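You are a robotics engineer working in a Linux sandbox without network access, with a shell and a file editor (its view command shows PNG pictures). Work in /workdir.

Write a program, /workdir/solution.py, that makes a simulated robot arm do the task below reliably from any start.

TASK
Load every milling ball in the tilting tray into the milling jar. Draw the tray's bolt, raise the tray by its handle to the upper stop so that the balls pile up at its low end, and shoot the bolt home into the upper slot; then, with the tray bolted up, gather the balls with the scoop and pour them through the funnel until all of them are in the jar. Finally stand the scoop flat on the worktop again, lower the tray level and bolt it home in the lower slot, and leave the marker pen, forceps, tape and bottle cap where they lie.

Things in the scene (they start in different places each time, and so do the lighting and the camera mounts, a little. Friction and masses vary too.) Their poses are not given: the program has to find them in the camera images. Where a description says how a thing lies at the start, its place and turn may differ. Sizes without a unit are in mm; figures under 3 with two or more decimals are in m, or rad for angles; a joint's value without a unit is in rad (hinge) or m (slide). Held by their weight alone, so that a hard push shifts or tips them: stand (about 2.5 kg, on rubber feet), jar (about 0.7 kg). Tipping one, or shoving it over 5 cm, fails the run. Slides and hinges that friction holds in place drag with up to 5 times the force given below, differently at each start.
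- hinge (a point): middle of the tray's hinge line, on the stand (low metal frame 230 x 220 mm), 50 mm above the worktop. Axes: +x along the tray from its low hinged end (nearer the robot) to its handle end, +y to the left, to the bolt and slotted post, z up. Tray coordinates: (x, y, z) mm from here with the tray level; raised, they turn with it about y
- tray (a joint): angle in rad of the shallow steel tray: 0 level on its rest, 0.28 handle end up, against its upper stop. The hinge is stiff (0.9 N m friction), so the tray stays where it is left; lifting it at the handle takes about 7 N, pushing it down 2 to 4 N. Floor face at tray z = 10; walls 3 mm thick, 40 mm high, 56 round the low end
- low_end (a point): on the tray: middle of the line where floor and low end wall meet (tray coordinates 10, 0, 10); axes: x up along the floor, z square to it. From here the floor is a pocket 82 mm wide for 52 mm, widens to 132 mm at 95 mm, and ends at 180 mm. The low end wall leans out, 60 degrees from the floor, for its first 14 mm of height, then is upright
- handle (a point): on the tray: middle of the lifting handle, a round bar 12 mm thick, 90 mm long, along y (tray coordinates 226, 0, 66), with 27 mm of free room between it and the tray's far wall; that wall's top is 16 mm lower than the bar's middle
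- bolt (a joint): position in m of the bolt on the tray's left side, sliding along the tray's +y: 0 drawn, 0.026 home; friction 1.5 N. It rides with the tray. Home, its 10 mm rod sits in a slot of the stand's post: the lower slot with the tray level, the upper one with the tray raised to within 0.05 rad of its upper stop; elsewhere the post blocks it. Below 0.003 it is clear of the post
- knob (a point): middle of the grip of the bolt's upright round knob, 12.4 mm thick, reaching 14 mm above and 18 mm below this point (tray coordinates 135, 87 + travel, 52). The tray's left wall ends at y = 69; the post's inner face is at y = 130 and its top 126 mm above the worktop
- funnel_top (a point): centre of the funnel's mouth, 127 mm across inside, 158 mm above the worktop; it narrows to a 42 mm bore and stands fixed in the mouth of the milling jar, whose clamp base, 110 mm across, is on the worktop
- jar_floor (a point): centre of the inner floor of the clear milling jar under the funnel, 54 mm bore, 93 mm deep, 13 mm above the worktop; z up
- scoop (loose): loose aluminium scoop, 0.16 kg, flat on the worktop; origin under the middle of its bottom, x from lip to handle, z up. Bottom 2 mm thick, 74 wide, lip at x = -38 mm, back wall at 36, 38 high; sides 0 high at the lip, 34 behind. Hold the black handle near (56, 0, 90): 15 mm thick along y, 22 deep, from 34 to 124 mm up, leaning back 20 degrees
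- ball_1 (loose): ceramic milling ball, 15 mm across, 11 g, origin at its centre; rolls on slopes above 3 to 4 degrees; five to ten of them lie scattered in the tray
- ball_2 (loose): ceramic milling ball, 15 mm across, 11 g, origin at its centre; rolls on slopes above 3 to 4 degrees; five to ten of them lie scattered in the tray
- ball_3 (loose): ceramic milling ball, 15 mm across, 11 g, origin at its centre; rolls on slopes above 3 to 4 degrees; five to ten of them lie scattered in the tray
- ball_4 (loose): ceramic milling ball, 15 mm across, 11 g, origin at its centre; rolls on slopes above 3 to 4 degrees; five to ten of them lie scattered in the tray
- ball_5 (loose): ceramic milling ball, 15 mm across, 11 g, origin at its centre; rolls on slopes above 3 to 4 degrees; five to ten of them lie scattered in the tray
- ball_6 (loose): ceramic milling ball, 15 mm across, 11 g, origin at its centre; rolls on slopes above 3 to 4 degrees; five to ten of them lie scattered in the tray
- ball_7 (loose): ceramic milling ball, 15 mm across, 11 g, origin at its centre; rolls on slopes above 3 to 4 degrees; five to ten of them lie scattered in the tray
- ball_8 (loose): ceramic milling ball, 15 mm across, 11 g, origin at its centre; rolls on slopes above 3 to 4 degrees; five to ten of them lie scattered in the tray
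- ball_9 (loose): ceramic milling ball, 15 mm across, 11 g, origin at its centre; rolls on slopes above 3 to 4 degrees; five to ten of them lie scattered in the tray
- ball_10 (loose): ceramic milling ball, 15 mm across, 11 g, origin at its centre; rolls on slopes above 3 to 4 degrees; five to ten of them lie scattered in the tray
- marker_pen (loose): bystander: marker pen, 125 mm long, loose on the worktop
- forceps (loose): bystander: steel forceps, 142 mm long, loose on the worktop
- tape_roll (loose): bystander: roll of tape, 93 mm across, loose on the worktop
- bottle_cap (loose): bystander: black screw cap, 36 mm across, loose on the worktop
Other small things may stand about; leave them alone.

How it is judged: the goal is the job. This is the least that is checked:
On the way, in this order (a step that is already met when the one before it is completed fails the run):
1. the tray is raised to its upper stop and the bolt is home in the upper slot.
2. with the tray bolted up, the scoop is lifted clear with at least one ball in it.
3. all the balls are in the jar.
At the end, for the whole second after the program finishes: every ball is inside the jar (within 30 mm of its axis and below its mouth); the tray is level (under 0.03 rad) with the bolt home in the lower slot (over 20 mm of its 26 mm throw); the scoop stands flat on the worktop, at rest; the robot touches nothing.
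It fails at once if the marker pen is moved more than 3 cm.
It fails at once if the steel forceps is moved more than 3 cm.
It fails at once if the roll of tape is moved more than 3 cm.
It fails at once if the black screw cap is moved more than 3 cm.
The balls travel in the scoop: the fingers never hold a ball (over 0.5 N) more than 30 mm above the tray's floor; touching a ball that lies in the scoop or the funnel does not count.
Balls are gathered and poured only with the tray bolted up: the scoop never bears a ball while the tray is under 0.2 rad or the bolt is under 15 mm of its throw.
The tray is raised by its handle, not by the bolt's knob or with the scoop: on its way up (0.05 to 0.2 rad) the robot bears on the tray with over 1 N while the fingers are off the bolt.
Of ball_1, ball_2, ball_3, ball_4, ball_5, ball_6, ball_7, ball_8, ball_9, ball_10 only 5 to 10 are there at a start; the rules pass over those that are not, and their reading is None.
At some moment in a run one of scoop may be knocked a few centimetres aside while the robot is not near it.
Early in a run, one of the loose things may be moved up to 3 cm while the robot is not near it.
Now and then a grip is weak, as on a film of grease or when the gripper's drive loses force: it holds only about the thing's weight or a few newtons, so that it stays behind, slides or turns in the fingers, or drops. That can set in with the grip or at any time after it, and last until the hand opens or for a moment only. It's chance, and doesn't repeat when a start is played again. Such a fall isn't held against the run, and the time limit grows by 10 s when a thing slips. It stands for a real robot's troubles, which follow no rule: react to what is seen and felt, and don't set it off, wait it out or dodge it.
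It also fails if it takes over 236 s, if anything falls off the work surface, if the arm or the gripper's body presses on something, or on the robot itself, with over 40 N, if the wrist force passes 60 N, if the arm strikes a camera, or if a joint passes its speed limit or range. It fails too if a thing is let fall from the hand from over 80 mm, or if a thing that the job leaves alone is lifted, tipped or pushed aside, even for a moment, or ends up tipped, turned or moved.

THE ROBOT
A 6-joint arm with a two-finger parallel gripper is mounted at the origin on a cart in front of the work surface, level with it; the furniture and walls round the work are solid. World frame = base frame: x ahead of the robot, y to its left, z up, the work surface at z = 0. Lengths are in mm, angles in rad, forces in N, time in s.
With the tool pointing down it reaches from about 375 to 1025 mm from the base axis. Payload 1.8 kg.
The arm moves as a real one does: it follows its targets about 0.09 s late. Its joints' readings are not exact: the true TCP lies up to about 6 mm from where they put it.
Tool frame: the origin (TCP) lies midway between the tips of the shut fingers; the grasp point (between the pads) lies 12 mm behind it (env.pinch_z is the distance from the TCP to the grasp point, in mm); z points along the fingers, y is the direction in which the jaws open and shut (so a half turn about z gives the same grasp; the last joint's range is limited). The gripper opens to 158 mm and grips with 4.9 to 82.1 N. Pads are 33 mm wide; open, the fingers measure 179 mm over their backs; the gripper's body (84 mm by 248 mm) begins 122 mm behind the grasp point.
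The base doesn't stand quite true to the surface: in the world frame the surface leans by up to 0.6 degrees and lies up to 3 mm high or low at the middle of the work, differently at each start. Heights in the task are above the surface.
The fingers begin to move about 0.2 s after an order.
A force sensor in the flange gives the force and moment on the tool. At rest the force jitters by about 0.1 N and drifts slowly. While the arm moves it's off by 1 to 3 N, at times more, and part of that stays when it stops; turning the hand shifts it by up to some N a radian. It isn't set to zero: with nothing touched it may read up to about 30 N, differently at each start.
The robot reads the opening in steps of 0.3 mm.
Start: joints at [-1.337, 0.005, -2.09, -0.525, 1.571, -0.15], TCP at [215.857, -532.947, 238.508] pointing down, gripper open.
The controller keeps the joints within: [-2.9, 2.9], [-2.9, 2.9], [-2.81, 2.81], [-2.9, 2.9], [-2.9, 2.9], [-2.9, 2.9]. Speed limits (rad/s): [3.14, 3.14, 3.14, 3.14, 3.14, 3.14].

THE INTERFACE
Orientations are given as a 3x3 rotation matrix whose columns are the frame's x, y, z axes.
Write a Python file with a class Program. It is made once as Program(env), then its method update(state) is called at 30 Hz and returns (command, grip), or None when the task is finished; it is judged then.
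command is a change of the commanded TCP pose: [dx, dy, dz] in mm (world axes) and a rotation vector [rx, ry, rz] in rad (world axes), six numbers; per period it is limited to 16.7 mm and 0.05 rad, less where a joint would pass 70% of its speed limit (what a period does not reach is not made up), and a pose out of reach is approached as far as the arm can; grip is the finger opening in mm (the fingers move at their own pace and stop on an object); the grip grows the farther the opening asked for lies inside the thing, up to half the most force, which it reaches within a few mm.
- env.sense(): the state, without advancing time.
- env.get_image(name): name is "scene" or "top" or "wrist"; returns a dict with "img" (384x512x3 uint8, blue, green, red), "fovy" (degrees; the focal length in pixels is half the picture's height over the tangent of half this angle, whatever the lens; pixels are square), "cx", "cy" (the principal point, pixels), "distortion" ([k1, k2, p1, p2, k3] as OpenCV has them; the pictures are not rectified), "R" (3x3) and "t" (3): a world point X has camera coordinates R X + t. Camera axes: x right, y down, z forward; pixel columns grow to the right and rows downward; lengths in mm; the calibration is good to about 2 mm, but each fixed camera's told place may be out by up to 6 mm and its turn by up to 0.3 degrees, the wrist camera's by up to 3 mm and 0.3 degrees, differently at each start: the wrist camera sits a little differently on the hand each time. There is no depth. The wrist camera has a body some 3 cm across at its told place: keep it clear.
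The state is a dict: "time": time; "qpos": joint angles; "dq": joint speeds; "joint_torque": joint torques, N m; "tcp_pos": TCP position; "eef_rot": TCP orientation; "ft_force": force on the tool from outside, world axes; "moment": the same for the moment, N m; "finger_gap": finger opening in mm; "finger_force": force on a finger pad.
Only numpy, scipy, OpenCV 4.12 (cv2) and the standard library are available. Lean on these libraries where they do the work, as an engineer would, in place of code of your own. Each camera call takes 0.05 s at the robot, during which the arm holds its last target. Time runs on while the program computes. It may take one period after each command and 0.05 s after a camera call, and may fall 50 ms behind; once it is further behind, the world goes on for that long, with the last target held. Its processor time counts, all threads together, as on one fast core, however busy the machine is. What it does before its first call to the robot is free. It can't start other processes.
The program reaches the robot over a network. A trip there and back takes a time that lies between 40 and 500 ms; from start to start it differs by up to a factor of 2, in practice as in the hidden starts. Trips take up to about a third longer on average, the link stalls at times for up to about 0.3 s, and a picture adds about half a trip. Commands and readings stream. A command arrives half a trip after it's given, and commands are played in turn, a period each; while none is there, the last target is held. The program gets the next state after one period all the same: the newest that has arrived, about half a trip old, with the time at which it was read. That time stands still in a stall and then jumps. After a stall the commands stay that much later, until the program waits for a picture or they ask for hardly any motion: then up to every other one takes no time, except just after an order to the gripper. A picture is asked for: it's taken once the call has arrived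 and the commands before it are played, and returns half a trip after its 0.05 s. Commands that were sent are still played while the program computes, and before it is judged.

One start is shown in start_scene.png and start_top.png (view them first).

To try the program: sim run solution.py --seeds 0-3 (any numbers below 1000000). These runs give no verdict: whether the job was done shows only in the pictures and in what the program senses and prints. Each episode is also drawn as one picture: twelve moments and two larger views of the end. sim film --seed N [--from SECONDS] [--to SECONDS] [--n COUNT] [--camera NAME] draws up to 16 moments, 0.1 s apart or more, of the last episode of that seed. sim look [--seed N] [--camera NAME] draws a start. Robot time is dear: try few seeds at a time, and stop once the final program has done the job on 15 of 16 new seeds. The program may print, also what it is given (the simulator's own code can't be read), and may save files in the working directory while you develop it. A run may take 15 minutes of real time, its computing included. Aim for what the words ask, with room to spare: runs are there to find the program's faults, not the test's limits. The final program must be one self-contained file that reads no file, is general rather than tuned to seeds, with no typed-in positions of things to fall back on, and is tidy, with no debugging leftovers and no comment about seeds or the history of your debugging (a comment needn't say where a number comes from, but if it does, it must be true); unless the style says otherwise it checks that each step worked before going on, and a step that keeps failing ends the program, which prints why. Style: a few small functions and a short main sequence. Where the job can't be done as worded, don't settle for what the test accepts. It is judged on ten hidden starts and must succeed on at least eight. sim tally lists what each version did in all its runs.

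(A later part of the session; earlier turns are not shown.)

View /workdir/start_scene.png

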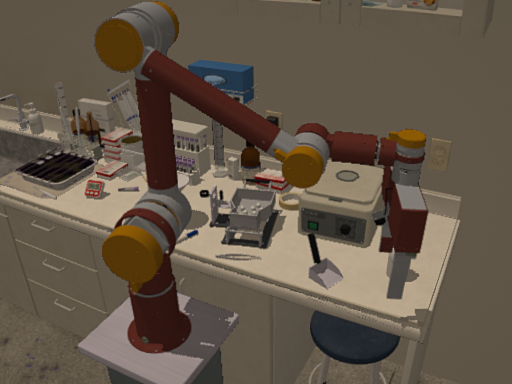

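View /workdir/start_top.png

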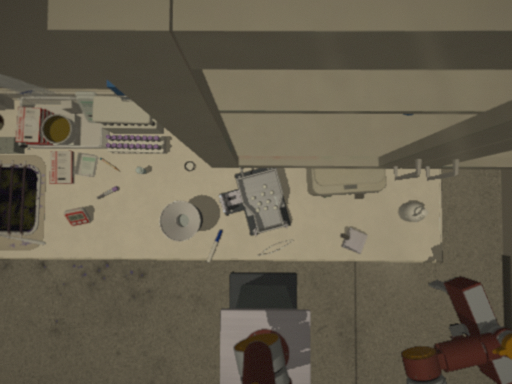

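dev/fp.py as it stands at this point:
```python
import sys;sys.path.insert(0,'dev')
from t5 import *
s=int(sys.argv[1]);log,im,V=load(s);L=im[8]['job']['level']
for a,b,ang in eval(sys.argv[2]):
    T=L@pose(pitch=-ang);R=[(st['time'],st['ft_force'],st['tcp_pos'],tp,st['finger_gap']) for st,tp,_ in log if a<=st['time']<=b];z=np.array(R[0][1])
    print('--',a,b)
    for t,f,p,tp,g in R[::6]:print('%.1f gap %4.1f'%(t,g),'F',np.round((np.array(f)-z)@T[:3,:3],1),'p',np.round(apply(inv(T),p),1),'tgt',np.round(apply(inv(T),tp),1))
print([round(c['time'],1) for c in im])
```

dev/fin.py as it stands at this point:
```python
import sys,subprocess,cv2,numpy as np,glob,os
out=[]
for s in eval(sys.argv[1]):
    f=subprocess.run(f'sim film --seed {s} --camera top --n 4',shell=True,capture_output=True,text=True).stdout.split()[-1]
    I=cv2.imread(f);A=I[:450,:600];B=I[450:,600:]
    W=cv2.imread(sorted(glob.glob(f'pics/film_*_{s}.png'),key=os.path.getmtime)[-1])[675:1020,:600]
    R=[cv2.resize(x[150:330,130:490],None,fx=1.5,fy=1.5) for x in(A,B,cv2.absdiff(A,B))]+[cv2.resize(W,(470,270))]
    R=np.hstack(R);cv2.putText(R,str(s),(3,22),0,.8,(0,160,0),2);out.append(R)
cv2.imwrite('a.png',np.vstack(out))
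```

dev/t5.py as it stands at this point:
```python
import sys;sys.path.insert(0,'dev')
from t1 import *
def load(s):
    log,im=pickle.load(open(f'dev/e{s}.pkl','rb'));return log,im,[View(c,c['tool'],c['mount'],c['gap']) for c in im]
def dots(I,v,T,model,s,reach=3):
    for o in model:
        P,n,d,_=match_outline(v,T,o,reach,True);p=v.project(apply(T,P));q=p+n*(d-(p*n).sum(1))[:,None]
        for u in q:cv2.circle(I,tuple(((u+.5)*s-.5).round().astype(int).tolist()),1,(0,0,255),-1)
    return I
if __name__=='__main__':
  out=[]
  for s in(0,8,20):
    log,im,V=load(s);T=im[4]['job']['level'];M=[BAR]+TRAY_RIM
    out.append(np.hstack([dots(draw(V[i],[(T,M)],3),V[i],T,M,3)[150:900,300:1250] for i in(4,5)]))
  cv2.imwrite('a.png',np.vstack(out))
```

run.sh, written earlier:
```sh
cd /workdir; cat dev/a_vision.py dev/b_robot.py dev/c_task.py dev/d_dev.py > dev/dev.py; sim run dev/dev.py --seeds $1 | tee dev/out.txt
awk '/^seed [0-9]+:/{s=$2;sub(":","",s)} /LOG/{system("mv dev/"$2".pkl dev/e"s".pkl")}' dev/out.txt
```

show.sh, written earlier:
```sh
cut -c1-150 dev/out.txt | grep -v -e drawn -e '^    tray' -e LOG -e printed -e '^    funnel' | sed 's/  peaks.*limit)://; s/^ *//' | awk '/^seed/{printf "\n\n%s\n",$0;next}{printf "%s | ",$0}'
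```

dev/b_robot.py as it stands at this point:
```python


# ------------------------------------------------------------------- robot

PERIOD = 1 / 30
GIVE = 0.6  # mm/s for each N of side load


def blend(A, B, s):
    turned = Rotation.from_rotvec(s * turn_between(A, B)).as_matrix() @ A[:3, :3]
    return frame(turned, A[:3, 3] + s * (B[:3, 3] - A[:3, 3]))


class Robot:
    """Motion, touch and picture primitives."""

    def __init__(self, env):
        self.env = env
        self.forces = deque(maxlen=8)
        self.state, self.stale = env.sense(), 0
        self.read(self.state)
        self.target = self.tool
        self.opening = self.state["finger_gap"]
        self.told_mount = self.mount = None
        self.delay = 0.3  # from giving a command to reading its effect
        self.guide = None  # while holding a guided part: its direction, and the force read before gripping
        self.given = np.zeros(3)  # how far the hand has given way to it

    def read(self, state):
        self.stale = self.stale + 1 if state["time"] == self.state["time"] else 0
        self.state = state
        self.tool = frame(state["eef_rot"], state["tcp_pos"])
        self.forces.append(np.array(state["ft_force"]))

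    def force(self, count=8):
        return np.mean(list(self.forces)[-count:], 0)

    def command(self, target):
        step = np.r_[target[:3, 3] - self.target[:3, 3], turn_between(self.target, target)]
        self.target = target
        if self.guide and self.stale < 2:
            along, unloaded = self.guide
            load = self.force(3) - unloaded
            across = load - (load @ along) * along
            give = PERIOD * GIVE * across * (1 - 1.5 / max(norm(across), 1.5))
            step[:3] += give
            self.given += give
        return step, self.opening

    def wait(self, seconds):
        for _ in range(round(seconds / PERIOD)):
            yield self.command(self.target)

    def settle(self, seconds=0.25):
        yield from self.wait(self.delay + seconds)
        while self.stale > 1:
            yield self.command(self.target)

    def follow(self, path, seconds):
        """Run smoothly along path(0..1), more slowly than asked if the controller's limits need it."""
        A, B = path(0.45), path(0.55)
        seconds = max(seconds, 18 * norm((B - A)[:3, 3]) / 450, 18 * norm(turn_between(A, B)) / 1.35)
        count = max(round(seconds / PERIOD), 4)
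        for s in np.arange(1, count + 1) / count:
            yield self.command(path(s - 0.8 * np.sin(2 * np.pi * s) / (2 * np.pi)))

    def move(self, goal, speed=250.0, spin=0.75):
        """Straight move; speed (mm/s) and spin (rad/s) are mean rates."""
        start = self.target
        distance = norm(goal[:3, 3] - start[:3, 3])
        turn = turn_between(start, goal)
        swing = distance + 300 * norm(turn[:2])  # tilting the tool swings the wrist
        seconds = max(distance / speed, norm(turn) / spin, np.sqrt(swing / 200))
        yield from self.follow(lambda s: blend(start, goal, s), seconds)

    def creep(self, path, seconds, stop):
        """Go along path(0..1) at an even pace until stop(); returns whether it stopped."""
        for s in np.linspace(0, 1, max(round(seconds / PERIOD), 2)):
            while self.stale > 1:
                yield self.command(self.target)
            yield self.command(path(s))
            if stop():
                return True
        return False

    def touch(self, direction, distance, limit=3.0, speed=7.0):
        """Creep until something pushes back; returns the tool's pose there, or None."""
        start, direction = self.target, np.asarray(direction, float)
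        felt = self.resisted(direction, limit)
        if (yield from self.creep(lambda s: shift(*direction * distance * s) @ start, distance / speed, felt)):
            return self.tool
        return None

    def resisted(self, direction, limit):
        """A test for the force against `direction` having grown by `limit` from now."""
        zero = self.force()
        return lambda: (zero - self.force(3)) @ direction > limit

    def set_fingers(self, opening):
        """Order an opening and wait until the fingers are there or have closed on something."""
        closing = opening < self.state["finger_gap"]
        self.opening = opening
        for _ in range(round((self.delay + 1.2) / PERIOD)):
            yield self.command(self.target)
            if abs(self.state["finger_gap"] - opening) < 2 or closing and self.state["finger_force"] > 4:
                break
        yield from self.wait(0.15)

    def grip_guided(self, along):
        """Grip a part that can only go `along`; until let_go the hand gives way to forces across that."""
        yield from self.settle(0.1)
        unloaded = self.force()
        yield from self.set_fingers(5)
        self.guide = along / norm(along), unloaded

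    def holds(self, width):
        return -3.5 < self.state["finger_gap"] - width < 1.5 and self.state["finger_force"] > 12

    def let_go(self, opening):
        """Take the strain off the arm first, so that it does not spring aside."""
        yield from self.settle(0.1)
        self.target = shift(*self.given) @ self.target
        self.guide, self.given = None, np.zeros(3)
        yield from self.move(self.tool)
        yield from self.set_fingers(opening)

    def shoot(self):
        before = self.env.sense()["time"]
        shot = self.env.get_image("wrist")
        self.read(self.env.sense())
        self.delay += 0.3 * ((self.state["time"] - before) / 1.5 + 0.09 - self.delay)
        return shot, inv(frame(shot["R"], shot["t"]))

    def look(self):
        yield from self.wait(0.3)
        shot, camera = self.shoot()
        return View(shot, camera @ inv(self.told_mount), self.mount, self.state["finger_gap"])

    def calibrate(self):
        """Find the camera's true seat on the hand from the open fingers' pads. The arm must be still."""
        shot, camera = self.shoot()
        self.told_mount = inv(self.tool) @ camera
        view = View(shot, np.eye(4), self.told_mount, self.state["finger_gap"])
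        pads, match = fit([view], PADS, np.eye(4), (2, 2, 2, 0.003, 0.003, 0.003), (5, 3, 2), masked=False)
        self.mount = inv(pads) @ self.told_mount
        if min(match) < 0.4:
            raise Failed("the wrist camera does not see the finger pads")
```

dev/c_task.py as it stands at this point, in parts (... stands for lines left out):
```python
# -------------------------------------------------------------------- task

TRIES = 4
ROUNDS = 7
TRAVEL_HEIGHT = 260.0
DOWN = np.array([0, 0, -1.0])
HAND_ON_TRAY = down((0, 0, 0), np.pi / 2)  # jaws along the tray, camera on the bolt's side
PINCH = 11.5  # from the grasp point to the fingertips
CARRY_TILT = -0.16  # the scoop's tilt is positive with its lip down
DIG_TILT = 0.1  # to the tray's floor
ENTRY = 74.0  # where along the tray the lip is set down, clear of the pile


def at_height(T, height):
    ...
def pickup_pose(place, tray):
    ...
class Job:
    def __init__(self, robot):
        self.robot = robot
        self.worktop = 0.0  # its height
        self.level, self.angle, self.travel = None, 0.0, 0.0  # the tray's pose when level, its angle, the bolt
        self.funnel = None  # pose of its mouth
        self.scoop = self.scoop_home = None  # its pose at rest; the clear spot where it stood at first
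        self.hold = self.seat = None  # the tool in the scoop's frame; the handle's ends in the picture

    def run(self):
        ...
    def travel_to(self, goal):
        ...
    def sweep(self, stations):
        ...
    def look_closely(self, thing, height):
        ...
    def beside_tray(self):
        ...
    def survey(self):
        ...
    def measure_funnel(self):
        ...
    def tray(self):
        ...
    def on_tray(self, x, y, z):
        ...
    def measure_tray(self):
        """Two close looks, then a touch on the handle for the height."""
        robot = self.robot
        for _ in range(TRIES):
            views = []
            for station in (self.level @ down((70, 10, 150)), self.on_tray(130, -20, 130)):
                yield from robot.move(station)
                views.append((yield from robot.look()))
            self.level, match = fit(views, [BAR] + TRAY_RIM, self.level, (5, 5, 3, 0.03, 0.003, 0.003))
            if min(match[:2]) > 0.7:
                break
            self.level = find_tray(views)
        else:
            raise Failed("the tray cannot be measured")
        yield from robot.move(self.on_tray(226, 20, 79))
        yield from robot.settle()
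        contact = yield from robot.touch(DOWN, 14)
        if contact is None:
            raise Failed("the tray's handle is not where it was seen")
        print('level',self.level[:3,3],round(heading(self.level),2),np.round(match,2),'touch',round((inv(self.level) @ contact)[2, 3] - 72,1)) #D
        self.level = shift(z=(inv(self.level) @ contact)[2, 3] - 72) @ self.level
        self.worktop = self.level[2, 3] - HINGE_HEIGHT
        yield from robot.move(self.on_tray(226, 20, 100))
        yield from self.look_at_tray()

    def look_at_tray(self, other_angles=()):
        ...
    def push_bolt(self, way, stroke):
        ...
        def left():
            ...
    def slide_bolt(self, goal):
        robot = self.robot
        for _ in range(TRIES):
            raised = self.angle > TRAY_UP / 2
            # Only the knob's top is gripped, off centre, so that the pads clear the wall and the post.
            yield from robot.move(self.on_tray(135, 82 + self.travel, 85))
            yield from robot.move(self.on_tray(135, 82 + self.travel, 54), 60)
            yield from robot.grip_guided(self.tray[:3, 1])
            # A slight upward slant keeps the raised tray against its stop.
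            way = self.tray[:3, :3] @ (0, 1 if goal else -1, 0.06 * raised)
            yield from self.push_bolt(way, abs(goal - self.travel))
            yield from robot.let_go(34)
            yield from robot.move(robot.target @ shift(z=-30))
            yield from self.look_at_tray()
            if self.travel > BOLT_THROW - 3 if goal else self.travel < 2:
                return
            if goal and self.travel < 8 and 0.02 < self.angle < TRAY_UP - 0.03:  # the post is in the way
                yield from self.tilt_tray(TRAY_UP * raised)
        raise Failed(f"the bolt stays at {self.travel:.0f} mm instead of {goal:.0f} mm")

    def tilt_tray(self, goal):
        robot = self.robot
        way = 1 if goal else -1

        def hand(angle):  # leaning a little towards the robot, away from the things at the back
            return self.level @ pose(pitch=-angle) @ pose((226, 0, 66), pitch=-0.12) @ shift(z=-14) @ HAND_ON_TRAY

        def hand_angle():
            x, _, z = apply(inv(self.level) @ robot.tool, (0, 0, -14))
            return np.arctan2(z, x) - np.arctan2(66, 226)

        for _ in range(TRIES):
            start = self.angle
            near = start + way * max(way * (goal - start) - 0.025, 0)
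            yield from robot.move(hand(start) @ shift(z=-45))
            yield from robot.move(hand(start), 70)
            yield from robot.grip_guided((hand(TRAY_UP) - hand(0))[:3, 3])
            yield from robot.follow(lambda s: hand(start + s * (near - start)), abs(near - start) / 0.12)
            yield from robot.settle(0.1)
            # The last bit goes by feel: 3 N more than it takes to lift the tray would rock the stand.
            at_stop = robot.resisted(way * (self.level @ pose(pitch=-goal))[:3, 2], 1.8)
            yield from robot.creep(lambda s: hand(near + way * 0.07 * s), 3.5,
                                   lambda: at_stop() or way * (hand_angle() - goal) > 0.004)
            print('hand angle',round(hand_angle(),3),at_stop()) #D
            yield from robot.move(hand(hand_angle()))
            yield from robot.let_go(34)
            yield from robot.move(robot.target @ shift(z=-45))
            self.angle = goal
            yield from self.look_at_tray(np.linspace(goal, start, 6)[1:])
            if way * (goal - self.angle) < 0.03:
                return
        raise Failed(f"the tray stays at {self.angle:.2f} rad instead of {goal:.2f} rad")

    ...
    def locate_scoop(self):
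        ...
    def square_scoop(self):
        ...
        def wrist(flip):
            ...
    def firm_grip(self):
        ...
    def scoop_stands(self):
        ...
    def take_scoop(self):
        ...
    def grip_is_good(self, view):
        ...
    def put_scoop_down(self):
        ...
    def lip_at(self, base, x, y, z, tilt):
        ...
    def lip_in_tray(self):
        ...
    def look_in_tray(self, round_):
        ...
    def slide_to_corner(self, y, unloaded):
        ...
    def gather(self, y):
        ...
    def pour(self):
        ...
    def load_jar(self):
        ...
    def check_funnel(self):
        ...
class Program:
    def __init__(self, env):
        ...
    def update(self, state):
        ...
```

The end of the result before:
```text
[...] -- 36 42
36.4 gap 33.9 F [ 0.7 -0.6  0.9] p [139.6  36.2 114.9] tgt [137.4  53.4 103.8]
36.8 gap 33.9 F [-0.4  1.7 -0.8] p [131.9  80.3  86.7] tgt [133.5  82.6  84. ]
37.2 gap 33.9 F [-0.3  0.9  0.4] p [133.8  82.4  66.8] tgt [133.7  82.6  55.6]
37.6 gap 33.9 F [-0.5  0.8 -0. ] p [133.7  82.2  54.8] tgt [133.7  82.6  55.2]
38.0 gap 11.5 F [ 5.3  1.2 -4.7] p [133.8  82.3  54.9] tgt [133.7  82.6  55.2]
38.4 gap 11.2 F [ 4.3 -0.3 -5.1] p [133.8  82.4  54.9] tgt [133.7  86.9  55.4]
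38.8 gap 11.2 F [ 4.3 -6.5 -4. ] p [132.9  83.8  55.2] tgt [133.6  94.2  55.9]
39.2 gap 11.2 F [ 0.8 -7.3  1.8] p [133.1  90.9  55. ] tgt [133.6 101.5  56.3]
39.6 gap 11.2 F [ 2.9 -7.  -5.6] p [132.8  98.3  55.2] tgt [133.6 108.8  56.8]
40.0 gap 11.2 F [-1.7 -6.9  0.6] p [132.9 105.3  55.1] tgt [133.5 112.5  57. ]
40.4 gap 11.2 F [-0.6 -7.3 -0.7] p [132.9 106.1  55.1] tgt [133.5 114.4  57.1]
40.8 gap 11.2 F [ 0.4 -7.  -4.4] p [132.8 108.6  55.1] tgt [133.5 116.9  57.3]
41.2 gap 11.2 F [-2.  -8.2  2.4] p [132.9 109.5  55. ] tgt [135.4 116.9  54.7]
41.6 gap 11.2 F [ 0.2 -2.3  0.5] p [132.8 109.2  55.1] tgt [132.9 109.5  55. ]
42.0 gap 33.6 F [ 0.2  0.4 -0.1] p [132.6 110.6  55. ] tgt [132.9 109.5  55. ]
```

```bash
cd /workdir; sim tally | tail -3 | cut -c1-170; python3 dev/fp.py 111 '[(28.2,34.6,0.28)]'; python3 dev/fp.py 112 '[(29.5,37,0.28)]'
```

```text
version 17, solution.py as it stands: 4 runs, on seeds 110-113; peak wrist force 27 N, highest fall 102 mm, largest shift of a thing to be left alone 3 mm
version 18, dev/dev.py: 2 runs, on seeds 111-112; peak wrist force 16 N, highest fall 96 mm, largest shift of a thing to be left alone 3 mm
version 19, dev/dev.py: 2 runs, on seeds 111-112; peak wrist force 20 N, highest fall 98 mm, largest shift of a thing to be left alone 0 mm
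-- 28.2 34.6
28.2 gap 33.9 F [0. 0. 0.] p [233.4  -1.1 -10.4] tgt [233.3   0.1 -10. ]
28.4 gap 32.8 F [-0.1  0.3  0. ] p [233.2  -1.1 -10.5] tgt [233.3   0.1 -10. ]
28.6 gap 11.2 F [ 1.9 -0.2 -1.7] p [233.3  -1.2 -10.5] tgt [233.3   0.1 -10. ]
28.8 gap 11.2 F [ 1.9 -0.6 -2.4] p [233.3  -1.2 -10.5] tgt [233.4   0.1  -8.9]
29.0 gap 11.2 F [ 6.3 -1.3 -5.9] p [233.3  -1.2 -10.4] tgt [233.5   0.1  -6.3]
29.2 gap 11.2 F [ 6.6 -2.4 -6.9] p [233.4  -1.1  -8.4] tgt [233.5   0.1  -1.3]
29.4 gap 11.2 F [ 5.9 -3.8 -7.3] p [233.5  -1.1  -4.2] tgt [233.5   0.1   6.3]
29.6 gap 11.2 F [ 5.1 -6.3 -7.7] p [233.5  -1.    2.9] tgt [233.    0.1  15.8]
29.8 gap 11.2 F [ 4.7 -5.2 -7.1] p [232.9   0.2  12.1] tgt [232.1   0.1  25.7]
30.0 gap 11.2 F [ 4.4 -4.4 -7.2] p [232.2   0.2  21.1] tgt [231.    0.1  34.4]
30.2 gap 11.2 F [ 2.8 -4.1 -6.7] p [231.2   0.2  30.4] tgt [230.    0.1  40.6]
30.4 gap 11.2 F [ 3.2 -3.5 -6.6] p [230.2   0.2  37.1] tgt [229.3   0.   44.3]
30.6 gap 11.2 F [ 1.6 -2.6 -7.1] p [229.5   0.2  41.2] tgt [229.   0.  46.]
30.8 gap 11.2 F [-1.4  0.4 -7.6] p [229.1   0.2  43.7] tgt [228.9   0.   46.4]
31.0 gap 11.2 F [-3.5  3.5 -8.3] p [229.    0.2  44.4] tgt [228.9   0.   46.4]
31.2 gap 11.2 F [-4.6  4.8 -9.1] p [229.    0.2  44.5] tgt [228.7   0.   47.2]
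31.4 gap 11.2 F [-4.7  4.9 -8.9] p [228.8   0.2  45.5] tgt [228.6   0.   47.8]
31.6 gap 11.2 F [-4.6  4.4 -8.9] p [228.7   0.2  46.1] tgt [228.4   0.   48.7]
31.8 gap 11.2 F [-4.   4.4 -8.9] p [228.4   0.2  47.2] tgt [228.2   0.   49.6]
32.0 gap 11.2 F [-4.5  5.1 -8.6] p [228.2   0.2  48.4] tgt [228.    0.   50.6]
32.2 gap 11.2 F [-2.9  3.7 -8.7] p [227.9   0.2  49.6] tgt [227.8   0.   51.5]
32.4 gap 11.2 F [-3.8  3.9 -8.8] p [227.7   0.2  50.7] tgt [227.6   0.   52.4]
32.6 gap 11.2 F [-3.8  4.7 -8.6] p [227.4   0.2  51.9] tgt [227.4   0.   53.3]
32.8 gap 11.2 F [-2.9  4.4 -9. ] p [227.1   0.2  53. ] tgt [227.2   0.   54.2]
33.0 gap 11.2 F [-2.3  4.3 -8.4] p [226.8   0.2  54.1] tgt [227.4   0.   53.1]
33.2 gap 11.2 F [-2.2  4.8 -7.5] p [226.8   0.1  54.4] tgt [227.4   0.   53.1]
33.4 gap 11.2 F [-2.2  4.8 -6.5] p [226.8   0.1  54.4] tgt [226.8   0.1  54.4]
33.6 gap 11.2 F [-2.   5.  -6.6] p [226.8   0.1  54.4] tgt [226.8   0.1  54.4]
33.8 gap 14.6 F [-0.3  0.9 -1.4] p [227.4  -2.1  55.2] tgt [226.8   0.1  54.4]
34.0 gap 33.6 F [ 0.8 -1.6 -0. ] p [229.6  -4.3  57. ] tgt [226.8   0.1  54.4]
34.2 gap 33.9 F [ 1.8 -0.3  0.5] p [230.1  -2.3  57.3] tgt [225.8   0.1  61.6]
34.4 gap 33.9 F [ 0.6  0.4 -3.3] p [225.5  -0.5  60.7] tgt [221.9   0.1  91.8]
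34.6 gap 33.9 F [ 1.1 -0.4  0.1] p [224.2   0.7  91.8] tgt [219.3   0.8  99.4]
[0.4, 2.1, 3.6, 5.1, 6.8, 11.3, 13.9, 18.3, 25.7, 35.8, 43.6, 48.1, 49.4, 52.3, 53.6, 65.9, 68.2, 68.9, 73.4, 86.4, 90.6, 97.2, 105.9, 108.8, 112.1, 120.1, 129.6, 137.8, 142.9]
-- 29.5 37
29.7 gap 11.2 F [0. 0. 0.] p [231.7  -1.5  16.8] tgt [230.9  -0.1  33.8]
29.9 gap 11.2 F [-0.7 -0.5 -0.1] p [231.5  -1.5  20.1] tgt [229.8  -0.1  40.4]
30.1 gap 11.2 F [-2.4 -1.6  0. ] p [230.3  -1.4  30. ] tgt [229.1  -0.1  44.3]
30.3 gap 11.2 F [-5.6 -4.4 -0.9] p [229.2  -1.4  37.5] tgt [228.8  -0.1  46.1]
30.4 gap 11.2 F [-8.7 -7.1 -1.2] p [228.5  -1.3  41.5] tgt [228.7  -0.1  46.5]
30.6 gap 11.2 F [-7.8 -7.1 -2.3] p [229.4   0.3  44.5] tgt [228.7  -0.1  46.5]
30.9 gap 11.2 F [-7.8 -7.3 -1.7] p [229.4   0.6  45.8] tgt [228.6  -0.1  47.1]
31.1 gap 11.2 F [-8.2 -7.4 -1.5] p [229.4   0.6  46.1] tgt [228.4  -0.1  48. ]
31.3 gap 11.2 F [-7.7 -7.  -1.8] p [229.1   0.6  47.3] tgt [228.2  -0.1  48.9]
31.5 gap 11.2 F [-7.7 -6.9 -1.9] p [228.8   0.6  48.5] tgt [228.   -0.1  49.8]
31.7 gap 11.2 F [-6.2 -6.7 -1.8] p [228.6   0.6  49.6] tgt [227.8  -0.1  50.8]
31.9 gap 11.2 F [-4.9 -6.7 -1.5] p [228.3   0.6  50.8] tgt [227.6  -0.1  51.7]
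32.0 gap 11.2 F [-3.2 -5.5 -0.8] p [228.    0.6  51.7] tgt [227.4  -0.1  52.6]
32.3 gap 11.2 F [-0.3 -5.   0.1] p [227.7   0.6  53. ] tgt [227.1  -0.1  53.5]
32.4 gap 11.2 F [ 0.5 -3.3  0.5] p [227.5   0.6  53.7] tgt [227.2  -0.1  53.3]
32.7 gap 11.2 F [ 2.3 -3.9  1.2] p [227.2   0.6  54.8] tgt [227.2  -0.1  53.2]
32.9 gap 11.2 F [ 2.3 -3.9  1.8] p [227.2   0.6  55. ] tgt [227.2  -0.1  53.2]
33.1 gap 11.2 F [ 2.5 -3.7  4.3] p [227.2   0.6  55. ] tgt [227.2   0.6  55. ]
33.3 gap 11.2 F [ 2.9 -3.2  3.9] p [227.2   0.6  55. ] tgt [227.2   0.6  55. ]
33.5 gap 29.7 F [-1.8 -3.7  6. ] p [226.2   0.1  54.3] tgt [227.2   0.6  55. ]
33.7 gap 33.9 F [-1.4 -4.6  6.9] p [226.7   0.1  54.7] tgt [227.1   0.6  55.7]
33.9 gap 33.9 F [-1.  -3.6  6.3] p [226.8   0.1  55. ] tgt [224.2   0.6  77.3]
34.1 gap 33.9 F [-2.3 -5.   4.4] p [225.4  -0.4  67.9] tgt [221.4   0.6  98.9]
34.3 gap 33.9 F [-1.3 -4.2  8.9] p [225.2   1.1 101. ] tgt [214.3   3.5 100.9]
34.5 gap 33.9 F [-0.8 -4.7  6.3] p [215.9   1.9  99.7] tgt [186.6  15.3 106.2]
34.6 gap 33.9 F [-0.9 -4.3  6.6] p [196.2  10.4 103.2] tgt [153.6  29.3 112.4]
34.9 gap 33.9 F [-2.9 -4.5  6.9] p [159.3  26.9 111.3] tgt [140.6  34.8 114.9]
35.1 gap 33.9 F [-2.  -3.9  7.1] p [142.   34.4 115.1] tgt [139.8  35.1 115. ]
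35.9 gap 33.9 F [-1.8 -4.2  6.9] p [139.6  35.  115. ] tgt [139.6  36.8 114. ]
36.1 gap 33.9 F [-1.6 -6.2  7.7] p [139.4  35.4 115. ] tgt [136.8  58.6 100.8]
36.3 gap 33.9 F [-2.1 -3.3  7.7] p [134.3  53.1 102.5] tgt [134.   80.4  87.5]
36.5 gap 33.9 F [-2.4 -3.3  7.1] p [132.   73.9  89.8] tgt [133.8  82.   82.7]
36.7 gap 33.9 F [-1.7 -4.5  7.8] p [133.1  82.   84.9] tgt [134.   82.   64.4]
36.9 gap 33.9 F [-2.1 -4.6  6.5] p [134.1  83.7  69.3] tgt [134.1  82.   55.5]
[0.4, 2.1, 3.7, 5.3, 7.0, 11.1, 13.7, 18.4, 25.6, 35.5, 43.2, 47.6, 49.0, 52.8, 54.1, 67.4, 69.8, 70.6, 75.4, 88.5, 93.2, 100.1, 109.2, 112.8, 116.0, 123.4, 132.8, 140.3, 145.5]
```

```bash
cd /workdir; python3 - <<'E'
p='dev/b_robot.py';s=open(p).read()
s=s.replace("GIVE = 0.6 ","GIVE = 0.2 ")
open(p,'w').write(s)
p='dev/c_task.py';s=open(p).read()
s=s.replace('''            yield from robot.grip_guided(self.tray[:3, 1])
            # A slight upward slant keeps the raised tray against its stop.
            way = self.tray[:3, :3] @ (0, 1 if goal else -1, 0.06 * raised)
            yield from self.push_bolt(way, abs(goal - self.travel))
''','''            yield from robot.grip_guided(self.tray[:3, 1])
            yield from self.push_bolt(self.tray[:3, 1] * (1 if goal else -1), abs(goal - self.travel))
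''').replace('''            raised = self.angle > TRAY_UP / 2
''','').replace("self.tilt_tray(TRAY_UP * raised)","self.tilt_tray(TRAY_UP if self.angle > TRAY_UP / 2 else 0)")
s=s.replace('''        self.funnel = None  # pose''','''        self.misreading = 0.0  # the angle that the camera reads for the level tray
        self.funnel = None  # pose''')
s=s.replace('''        yield from robot.move(self.on_tray(226, 20, 100))
        yield from self.look_at_tray()
''','''        yield from robot.move(self.on_tray(226, 20, 100))
        yield from self.look_at_tray()
        self.misreading = np.clip(self.angle, -0.02, 0.02)
''')
s=s.replace('''        way = 1 if goal else -1

        def hand(angle)''','''        way = 1 if goal else -1
        beyond = 0.004 + max(way * self.misreading, 0)

        def hand(angle)''').replace("(hand_angle() - goal) > 0.004)","(hand_angle() - goal) > beyond)")
s=s.replace('''robot.resisted(way * (self.level @ pose(pitch=-goal))[:3, 2], 1.8)''','''robot.resisted(way * (self.level @ pose(pitch=-goal - BAR_BEARING))[:3, 2], 1.8)''').replace("np.arctan2(z, x) - np.arctan2(66, 226)","np.arctan2(z, x) - BAR_BEARING")
s=s.replace("PINCH = 11.5","BAR_BEARING = np.arctan2(66, 226)  # of the level tray's handle, from the hinge\nPINCH = 11.5")
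open(p,'w').write(s)
E
sh dev/run.sh 111,112,110 >/dev/null; sh dev/show.sh; sim tally | tail -2 | cut -c1-170; python3 dev/fp.py 111 '[(20.2,23.6,0),(28.2,35.6,0.28),(38,43,.28)]' | awk 'NR%2||/--/'
```

```text


seed 111: ran (146.68 s, 5.72 s of it while the program computed)
{'wrist_N': 15.51, 'joint_speed': 0.55} | scoop 4 0.82 [476.742 327.294   7.511] 1.18 | level [435.781 -15.527  58.004] 0.0 [0.88 0.93 0.84] touch -1.3 | track 0.013 [0.306 0.784] travel 22.2 [1.   0.98 1.   0.79] | track 0.015 [-0.141 -0.087] travel -0.1 [1.   0.98 1.   1.  ] | hand angle 0.297 False | track 0.292 [-1.245  0.141] travel -0.1 [1.   0.98 1.   0.87] | track 0.292 [-1.05   0.542] travel 25.7 [1.   1.   1.   0.87] | scoop 2 0.92 [524.745 364.772   6.541] 1.03 | along [ 2.407 -2.363] -0.004 [1.  0.9] | 70.5083 seat [-21  28] 21.84 | in tray 0.277 [ 0.123 -1.669] [1.   0.83 0.9 ] | balls [32.0, -35.0, 7.0, -9.0] 1.0 | 84.3 floor 1.3 y 0.0 corner [-0.284 -0.112  1.526] | in tray 0.265 [-0.085 -0.323] [1.   0.82 0.91] | balls [33.0] 0.08 | put 0.2 | along [-1.08  -1.652] -0.0 [1.   0.86] | throat 0.3419949936818384 | track 0.279 [-0.157  2.081] travel 25.6 [1.   1.   1.   0.96] | track 0.28 [-0.158  0.577] travel -0.5 [1.   1.   1.   0.96] | hand angle 0.01 True | track 0.016 [ 0.173 -0.237] travel -0.1 [1.   0.84 1.   0.96] | track 0.017 [-0.649  0.293] travel 25.4 [1. 1. 1. 1.] | Done: the tray is empty and bolted level, and the scoop is back on the worktop. | END 141.675 | 

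seed 112: ran (149.18 s, 6.31 s of it while the program computed)
{'wrist_N': 16.32, 'joint_speed': 0.59} | scoop 1 0.84 [387.097 473.319   2.245] -2.67 | level [452.107  80.979  53.682] -0.17 [0.99 1.   0.81] touch -1.4 | track 0.015 [-0.075  0.613] travel 23.7 [0.95 0.96 1.   1.  ] | track 0.016 [-0.129  0.554] travel -0.7 [1. 1. 1. 1.] | hand angle 0.297 True | track 0.294 [-0.734 -0.337] travel -0.6 [1. 1. 1. 1.] | track 0.288 [-0.199 -0.04 ] travel 25.5 [1. 1. 1. 1.] | scoop 2 0.8 [434.145 429.834   2.028] -2.42 | along [ 4.853 -2.27 ] 0.018 [1.   0.92] | 71.3833 seat [-20  27] 21.84 | in tray 0.263 [ 0.466 -1.826] [1.   0.91 0.93] | balls [-34.0, -18.0, 33.0, 3.0, 17.0] 1.0 | 85.375 floor 2.7 y 0.0 corner [ 0.37  -0.175  2.784] | in tray 0.252 [ 0.251 -0.414] [1.   0.79 0.93] | balls [9.0, 34.0, -32.0] 0.08 | put 0.3 | along [-0.093 -2.325] 0.018 [0.98 0.96] | throat 0.49757990384927075 | track 0.271 [-0.399  2.236] travel 25.4 [1. 1. 1. 1.] | track 0.27 [-0.226 -0.037] travel -0.6 [1. 1. 1. 1.] | hand angle 0.014 True | track 0.012 [ 0.658 -0.157] travel -0.8 [1. 1. 1. 1.] | track 0.018 [-0.257  0.259] travel 25.2 [1. 1. 1. 1.] | Done: the tray is empty and bolted level, and the scoop is back on the worktop. | END 144.175 | 

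seed 110: ran (146.12 s, 5.48 s of it while the program computed)
{'wrist_N': 15.56, 'joint_speed': 0.65} | scoop 4 0.82 [405.371 228.344   2.386] 0.36 | level [448.957  46.935  54.833] 0.21 [1.   0.99 0.85] touch 0.4 | track 0.002 [-0.841  0.395] travel 23.4 [1. 1. 1. 1.] | track 0.007 [-0.048 -0.02 ] travel -0.5 [1.   1.   1.   0.96] | hand angle 0.287 False | track 0.289 [-1.621  0.624] travel -0.9 [1. 1. 1. 1.] | track 0.29 [-0.853  0.829] travel 25.2 [1. 1. 1. 1.] | scoop 2 0.87 [416.912 186.935   4.92 ] 0.13 | along [-0.698 -3.263] 0.013 [1.   0.85] | 69.3417 seat [-20  30] 21.84 | in tray 0.27 [ 0.166 -1.716] [1.   0.88 0.86] | balls [-13.0, 1.0, 32.0, 17.0, -35.0] 1.0 | 83.2417 floor 1.7 y 0.0 corner [-0.038  0.057  1.89 ] | in tray 0.264 [ 0.115 -0.214] [1.   0.8  0.77] | balls [-21.0, 32.0, -33.0] 0.27 | put 0.5 | along [-1.894 -2.766] 0.029 [1.   0.89] | throat 0.40383188153783395 | track 0.276 [-0.27   1.494] travel 25.3 [1. 1. 1. 1.] | track 0.276 [-0.091  0.476] travel -0.8 [1.   1.   1.   0.96] | hand angle 0.005 True | track 0.006 [ 0.591 -0.002] travel -0.5 [1. 1. 1. 1.] | track 0.007 [-0.706  0.943] travel 24.7 [1. 1. 1. 1.] | Done: the tray is empty and bolted level, and the scoop is back on the worktop. | END 140.65 | 3 run | version 19, dev/dev.py: 2 runs, on seeds 111-112; peak wrist force 20 N, highest fall 98 mm, largest shift of a thing to be left alone 0 mm
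version 20, dev/dev.py: 3 runs, on seeds 110-112; peak wrist force 16 N, highest fall 108 mm, largest shift of a thing to be left alone 1 mm
-- 20.2 23.6
20.4 gap 10.9 F [ 6.6  0.1 -4.7] p [134.6 104.4  55.5] tgt [134.3 104.2  55.7]
20.8 gap 10.9 F [ 4.8  1.1 -1.7] p [134.7 104.3  55.5] tgt [134.3  98.6  55.7]
21.2 gap 10.9 F [-0.9  8.5  4.8] p [135.  101.6  55.3] tgt [134.3  91.2  55.7]
21.6 gap 10.9 F [-3.3  8.1  9.4] p [135.1  94.7  55.2] tgt [134.3  83.8  55.7]
22.0 gap 10.9 F [-0.2  8.   4. ] p [135.   86.8  55.3] tgt [134.3  77.1  55.7]
22.4 gap 10.9 F [0.7 8.3 3.4] p [134.9  84.1  55.4] tgt [134.3  76.4  55.7]
22.8 gap 10.9 F [1.2 8.  2.8] p [134.9  82.2  55.4] tgt [134.3  73.9  55.7]
23.2 gap 10.9 F [1.5 8.8 2.4] p [134.9  81.3  55.4] tgt [134.3  73.5  55.7]
-- 28.2 35.6
28.4 gap 11.2 F [ 0.5 -0.9 -0.7] p [233.4  -1.3  -9.6] tgt [233.3  -0.   -7.8]
28.8 gap 11.2 F [ 4.9 -2.9 -4.3] p [233.4  -1.3  -8.5] tgt [233.4  -0.    0.8]
29.2 gap 11.2 F [ 3.8 -6.7 -4.3] p [233.4  -0.8   3.3] tgt [232.7  -0.   18.7]
29.6 gap 11.2 F [ 2.9 -4.5 -4.6] p [231.7   0.8  21.7] tgt [230.6  -0.   36.6]
30.0 gap 11.2 F [ 3.2 -4.6 -4.3] p [229.7   0.9  37.4] tgt [229.   -0.   45.1]
30.4 gap 11.2 F [ 2.1 -4.  -3.6] p [228.6   0.9  43.8] tgt [228.8  -0.   46.4]
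30.8 gap 11.2 F [ 2.2 -4.  -3.8] p [228.5   0.9  44.4] tgt [228.6  -0.   47.5]
31.2 gap 11.2 F [ 1.9 -3.2 -3.9] p [228.1   0.9  46.2] tgt [228.2  -0.   49.4]
31.6 gap 11.2 F [ 1.2 -3.6 -3.6] p [227.9   0.9  47.5] tgt [227.8  -0.   50.9]
32.0 gap 11.2 F [-0.  -2.2 -4.7] p [227.5   0.9  49.3] tgt [227.4  -0.   52.7]
32.4 gap 11.2 F [-4.9  3.4 -5.6] p [227.    0.9  51.5] tgt [227.   -0.   54.6]
32.8 gap 11.2 F [-5.6  4.9 -6.3] p [226.6   0.2  53.6] tgt [226.5  -0.   56.4]
33.2 gap 11.2 F [-5.6  4.8 -6.1] p [226.1   0.2  55.7] tgt [226.1  -0.   58.2]
33.6 gap 11.2 F [ -5.2   1.9 -10.9] p [225.4  -2.   56.5] tgt [226.6  -0.   56. ]
34.0 gap 11.2 F [-11.5   3.8  -4.3] p [225.6  -2.1  55.9] tgt [225.6  -2.1  55.9]
34.4 gap 33.3 F [-2.4  1.4 -0.9] p [229.7  -3.2  59.4] tgt [225.6  -2.1  55.9]
34.8 gap 33.9 F [-1.7 -0.1  0.1] p [224.   -2.6  60.6] tgt [221.1  -2.1  89. ]
35.2 gap 33.9 F [-1.  -0.1  1.7] p [218.5  -2.1 101.4] tgt [206.1   4.2 103. ]
-- 38 43
38.2 gap 33.9 F [ 0.  -0.4  0.2] p [133.2  80.8  55.6] tgt [133.4  81.3  56. ]
38.6 gap 11.2 F [ 3.2 -0.3 -4.7] p [133.6  80.9  55.7] tgt [133.4  83.1  56. ]
39.0 gap 11.2 F [ 4.5 -6.6 -6.5] p [132.8  81.5  56. ] tgt [133.5  90.4  56. ]
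39.4 gap 11.2 F [ 3.7 -8.2 -2.6] p [132.4  87.6  56. ] tgt [133.5  97.7  56. ]
39.8 gap 11.2 F [ 2.  -8.1 -0.3] p [132.5  94.7  55.9] tgt [133.5 105.   56. ]
40.2 gap 11.2 F [ 1.7 -8.  -0.3] p [132.6 102.   55.9] tgt [133.6 111.1  56. ]
40.6 gap 11.2 F [ 0.6 -8.  -0.1] p [132.6 104.5  55.9] tgt [133.6 112.2  56. ]
41.0 gap 11.2 F [ 1.3 -8.6 -0.5] p [132.6 106.7  55.9] tgt [133.6 114.7  56. ]
41.4 gap 11.2 F [ 0.6 -8.9 -0.2] p [132.7 108.3  55.9] tgt [133.6 115.5  56. ]
41.8 gap 11.2 F [ 1.2 -4.6 -1.5] p [132.7 108.   55.9] tgt [132.7 108.3  55.9]
42.2 gap 32.2 F [ 1.  -0.6 -1.1] p [132.5 109.   55.8] tgt [132.7 108.3  55.9]
42.6 gap 33.9 F [-0.3 -1.7 -1.9] p [132.6 108.9  57.7] tgt [132.4 108.7  79.2]
[0.4, 2.1, 3.6, 5.1, 6.8, 11.2, 13.8, 18.2, 25.5, 36.2, 43.9, 48.1, 49.4, 52.3, 53.6, 68.1, 70.5, 71.4, 75.9, 89.2, 93.3, 99.8, 108.6, 111.5, 114.8, 122.9, 132.2, 140.2, 145.2]
```

```bash
cd /workdir; cat dev/a_vision.py dev/b_robot.py dev/c_task.py | grep -v '#D' > solution.py; python3 -m pyflakes solution.py; awk 'length>116' solution.py; sim run solution.py --seeds 114-117 | grep -v -e drawn -e printed; python3 dev/fin.py 114,115,116,117; sim tally | tail -1
```

View /workdir/a.png

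```text
seed 114: ran (138.78 s, 4.29 s of it while the program computed)
  peaks (forces smoothed over 0.04 s; joint_speed as a share of its limit): {'wrist_N': 14.19, 'joint_speed': 0.59}
    Done: the tray is empty and bolted level, and the scoop is back on the worktop.
seed 115: ran (33.63 s, 4.79 s of it while the program computed)
  peaks (forces smoothed over 0.04 s; joint_speed as a share of its limit): {'wrist_N': 3.1, 'joint_speed': 0.43}
    Stopped: the tray cannot be measured.
seed 116: ran (152.75 s, 5.73 s of it while the program computed)
  peaks (forces smoothed over 0.04 s; joint_speed as a share of its limit): {'wrist_N': 16.71, 'joint_speed': 0.56}
    Done: the tray is empty and bolted level, and the scoop is back on the worktop.
seed 117: ran (139.17 s, 4.63 s of it while the program computed)
  peaks (forces smoothed over 0.04 s; joint_speed as a share of its limit): {'wrist_N': 16.15, 'joint_speed': 0.58}
    Done: the tray is empty and bolted level, and the scoop is back on the worktop.
4 run
version 21, solution.py as it stands: 4 runs, on seeds 114-117; peak wrist force 17 N, highest fall 96 mm, largest shift of a thing to be left alone 0 mm
```

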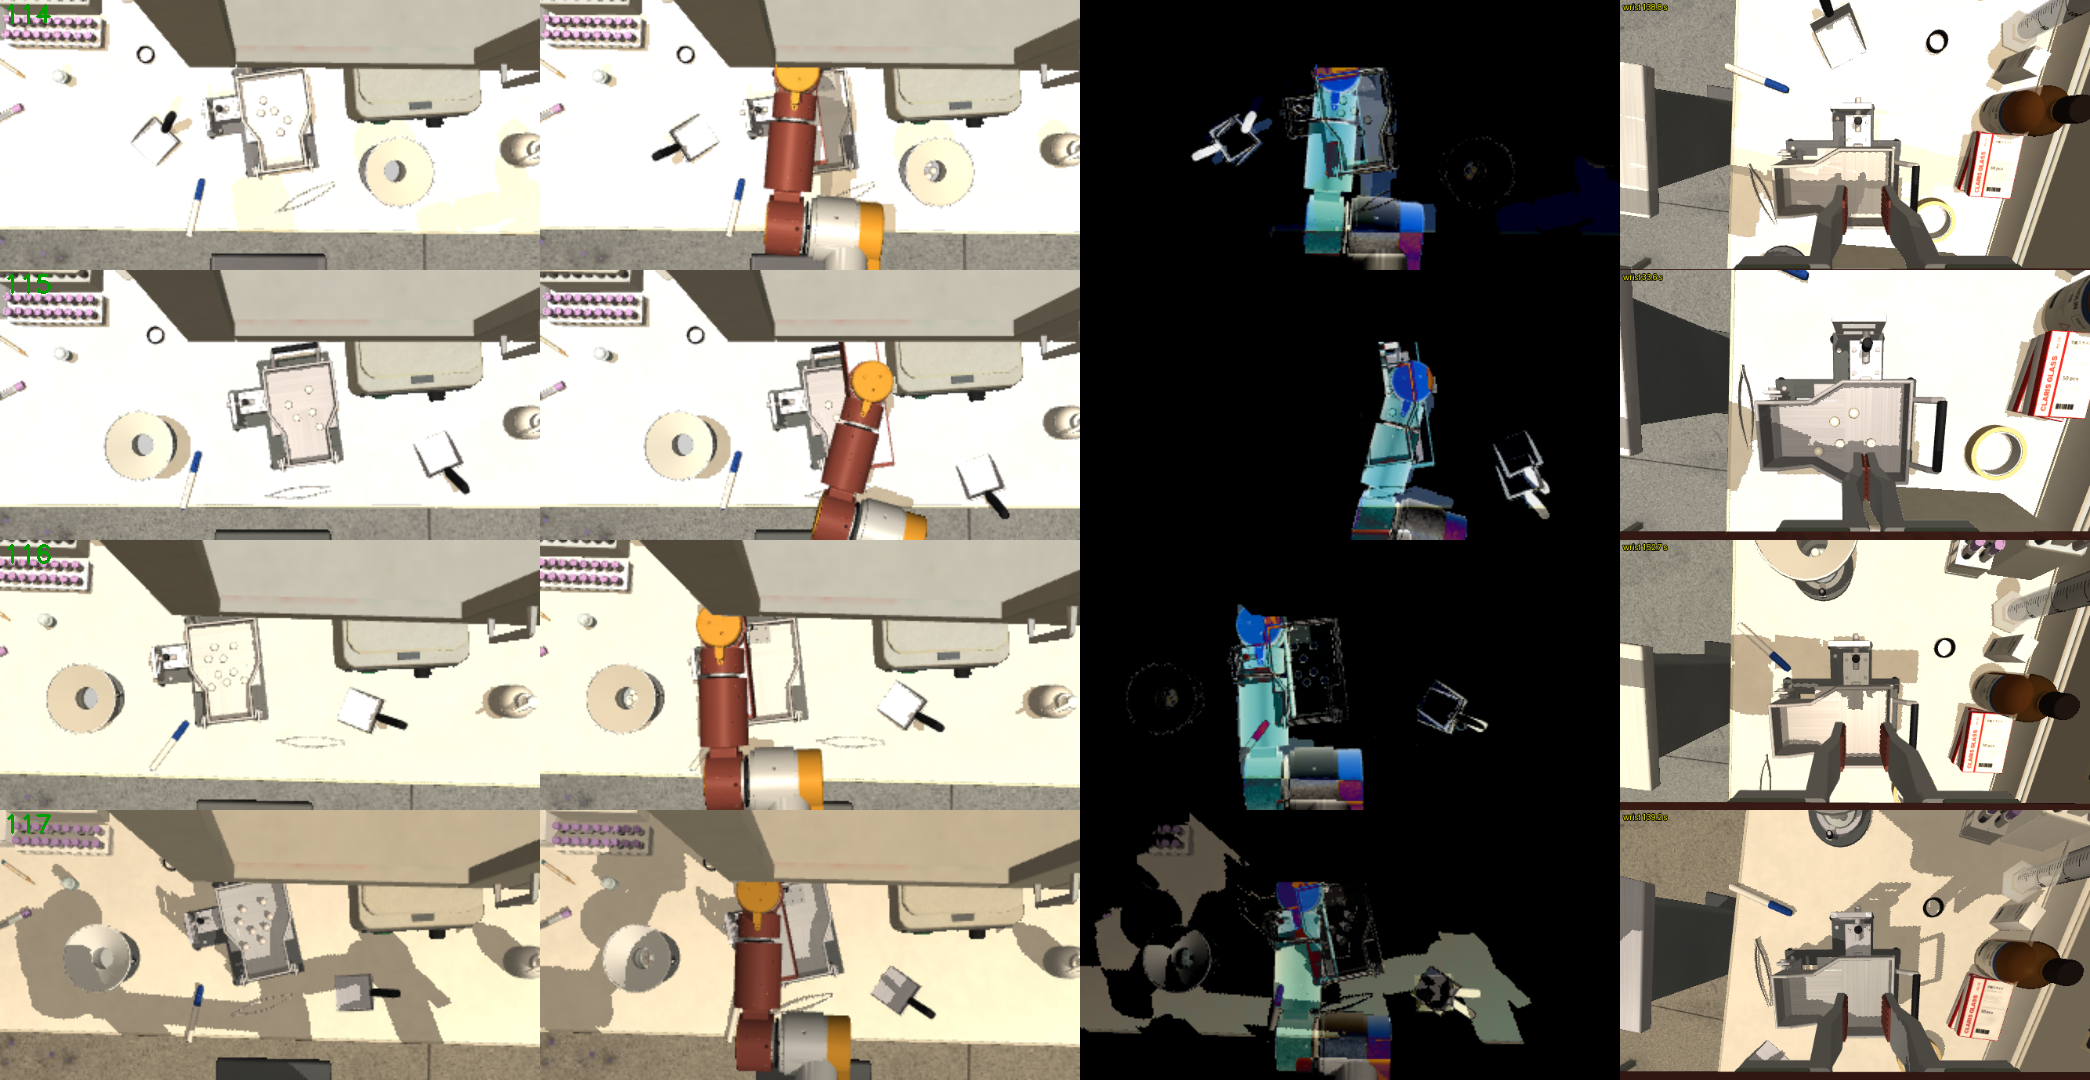

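```bash
cd /workdir; sh dev/run.sh 115 >/dev/null; head -30 dev/out.txt | cut -c1-120; python3 - <<'E'
import sys;sys.path.insert(0,'dev')
from t5 import *
log,im,V=load(115);M=[BAR]+TRAY_RIM
T,m=fit(V[5:7],M,im[5]['job']['level'],(5, 5, 3, 0.03, 0.003, 0.003));print(T[:3,3],m)
for i in(5,6):
    T1,m=fit([V[i]],M,T,(5, 5, 3, 0.03, 0.003, 0.003));print(T1[:3,3],heading(T1),m)
print(fit([V[0]], PADS, np.eye(4), (2, 2, 2, 0.003, 0.003, 0.003), (5, 3, 2), masked=False))
cv2.imwrite('a.png',np.hstack([dots(draw(V[i],[(T,M)],3),V[i],T,M,3)[100:900,350:1250] for i in(5,6)]))
E
```

View /workdir/a.png

```text
seed 115: ran (35.78 s, 3.82 s of it while the program computed)
  peaks (forces smoothed over 0.04 s; joint_speed as a share of its limit): {'wrist_N': 3.1, 'joint_speed': 0.65}
  printed:
    LOG r15882
    tray [0.94 0.8  0.57]
    funnel 4 [459.662 269.517 156.372] 0.86 2.61
    scoop 4 0.85 [ 441.457 -334.962    1.034] -2.79
    tray [0.56 0.99 0.85]
    tray [0.26 0.04 0.1 ]
    tray [0.91 0.06 0.05]
    tray [0.2  0.04 0.02]
    tray [1.   1.   0.87]
    tray [0.68 0.99 0.87]
    tray [0.92 0.07 0.11]
    tray [0.21 0.06 0.08]
    tray [0.19 0.03 0.01]
    tray [1.   1.   0.91]
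    tray [0.55 0.94 0.87]
    tray [0.92 0.09 0.11]
    tray [0.25 0.04 0.06]
    tray [0.21 0.03 0.02]
    tray [0.99 1.   0.92]
    tray [0.67 0.99 0.89]
    tray [0.93 0.07 0.05]
    tray [0.3  0.03 0.02]
    tray [0.19 0.04 0.02]
    tray [1.   1.   0.89]
    STOPPED the tray cannot be measured
    END 30.6417
seed 115 drawn, picture: /workdir/pics/film_74_115.png
[425.1   -60.67   53.619] [0.5572916666666666, 0.9785407725321889, 0.8448275862068966]
[426.562 -60.666  53.217] 0.14121580743863477 [1.0, 1.0, 0.5833333333333334]
[424.758 -60.494  53.861] 0.14135032997327582 [1.0, 1.0, 0.8817204301075269]
(array([[ 1.   , -0.   , -0.   ,  0.619],
       [ 0.   ,  1.   , -0.   , -0.83 ],
       [ 0.   ,  0.   ,  1.   ,  4.52 ],
       [ 0.   ,  0.   ,  0.   ,  1.   ]]), [0.75, 0.7361111111111112])
```

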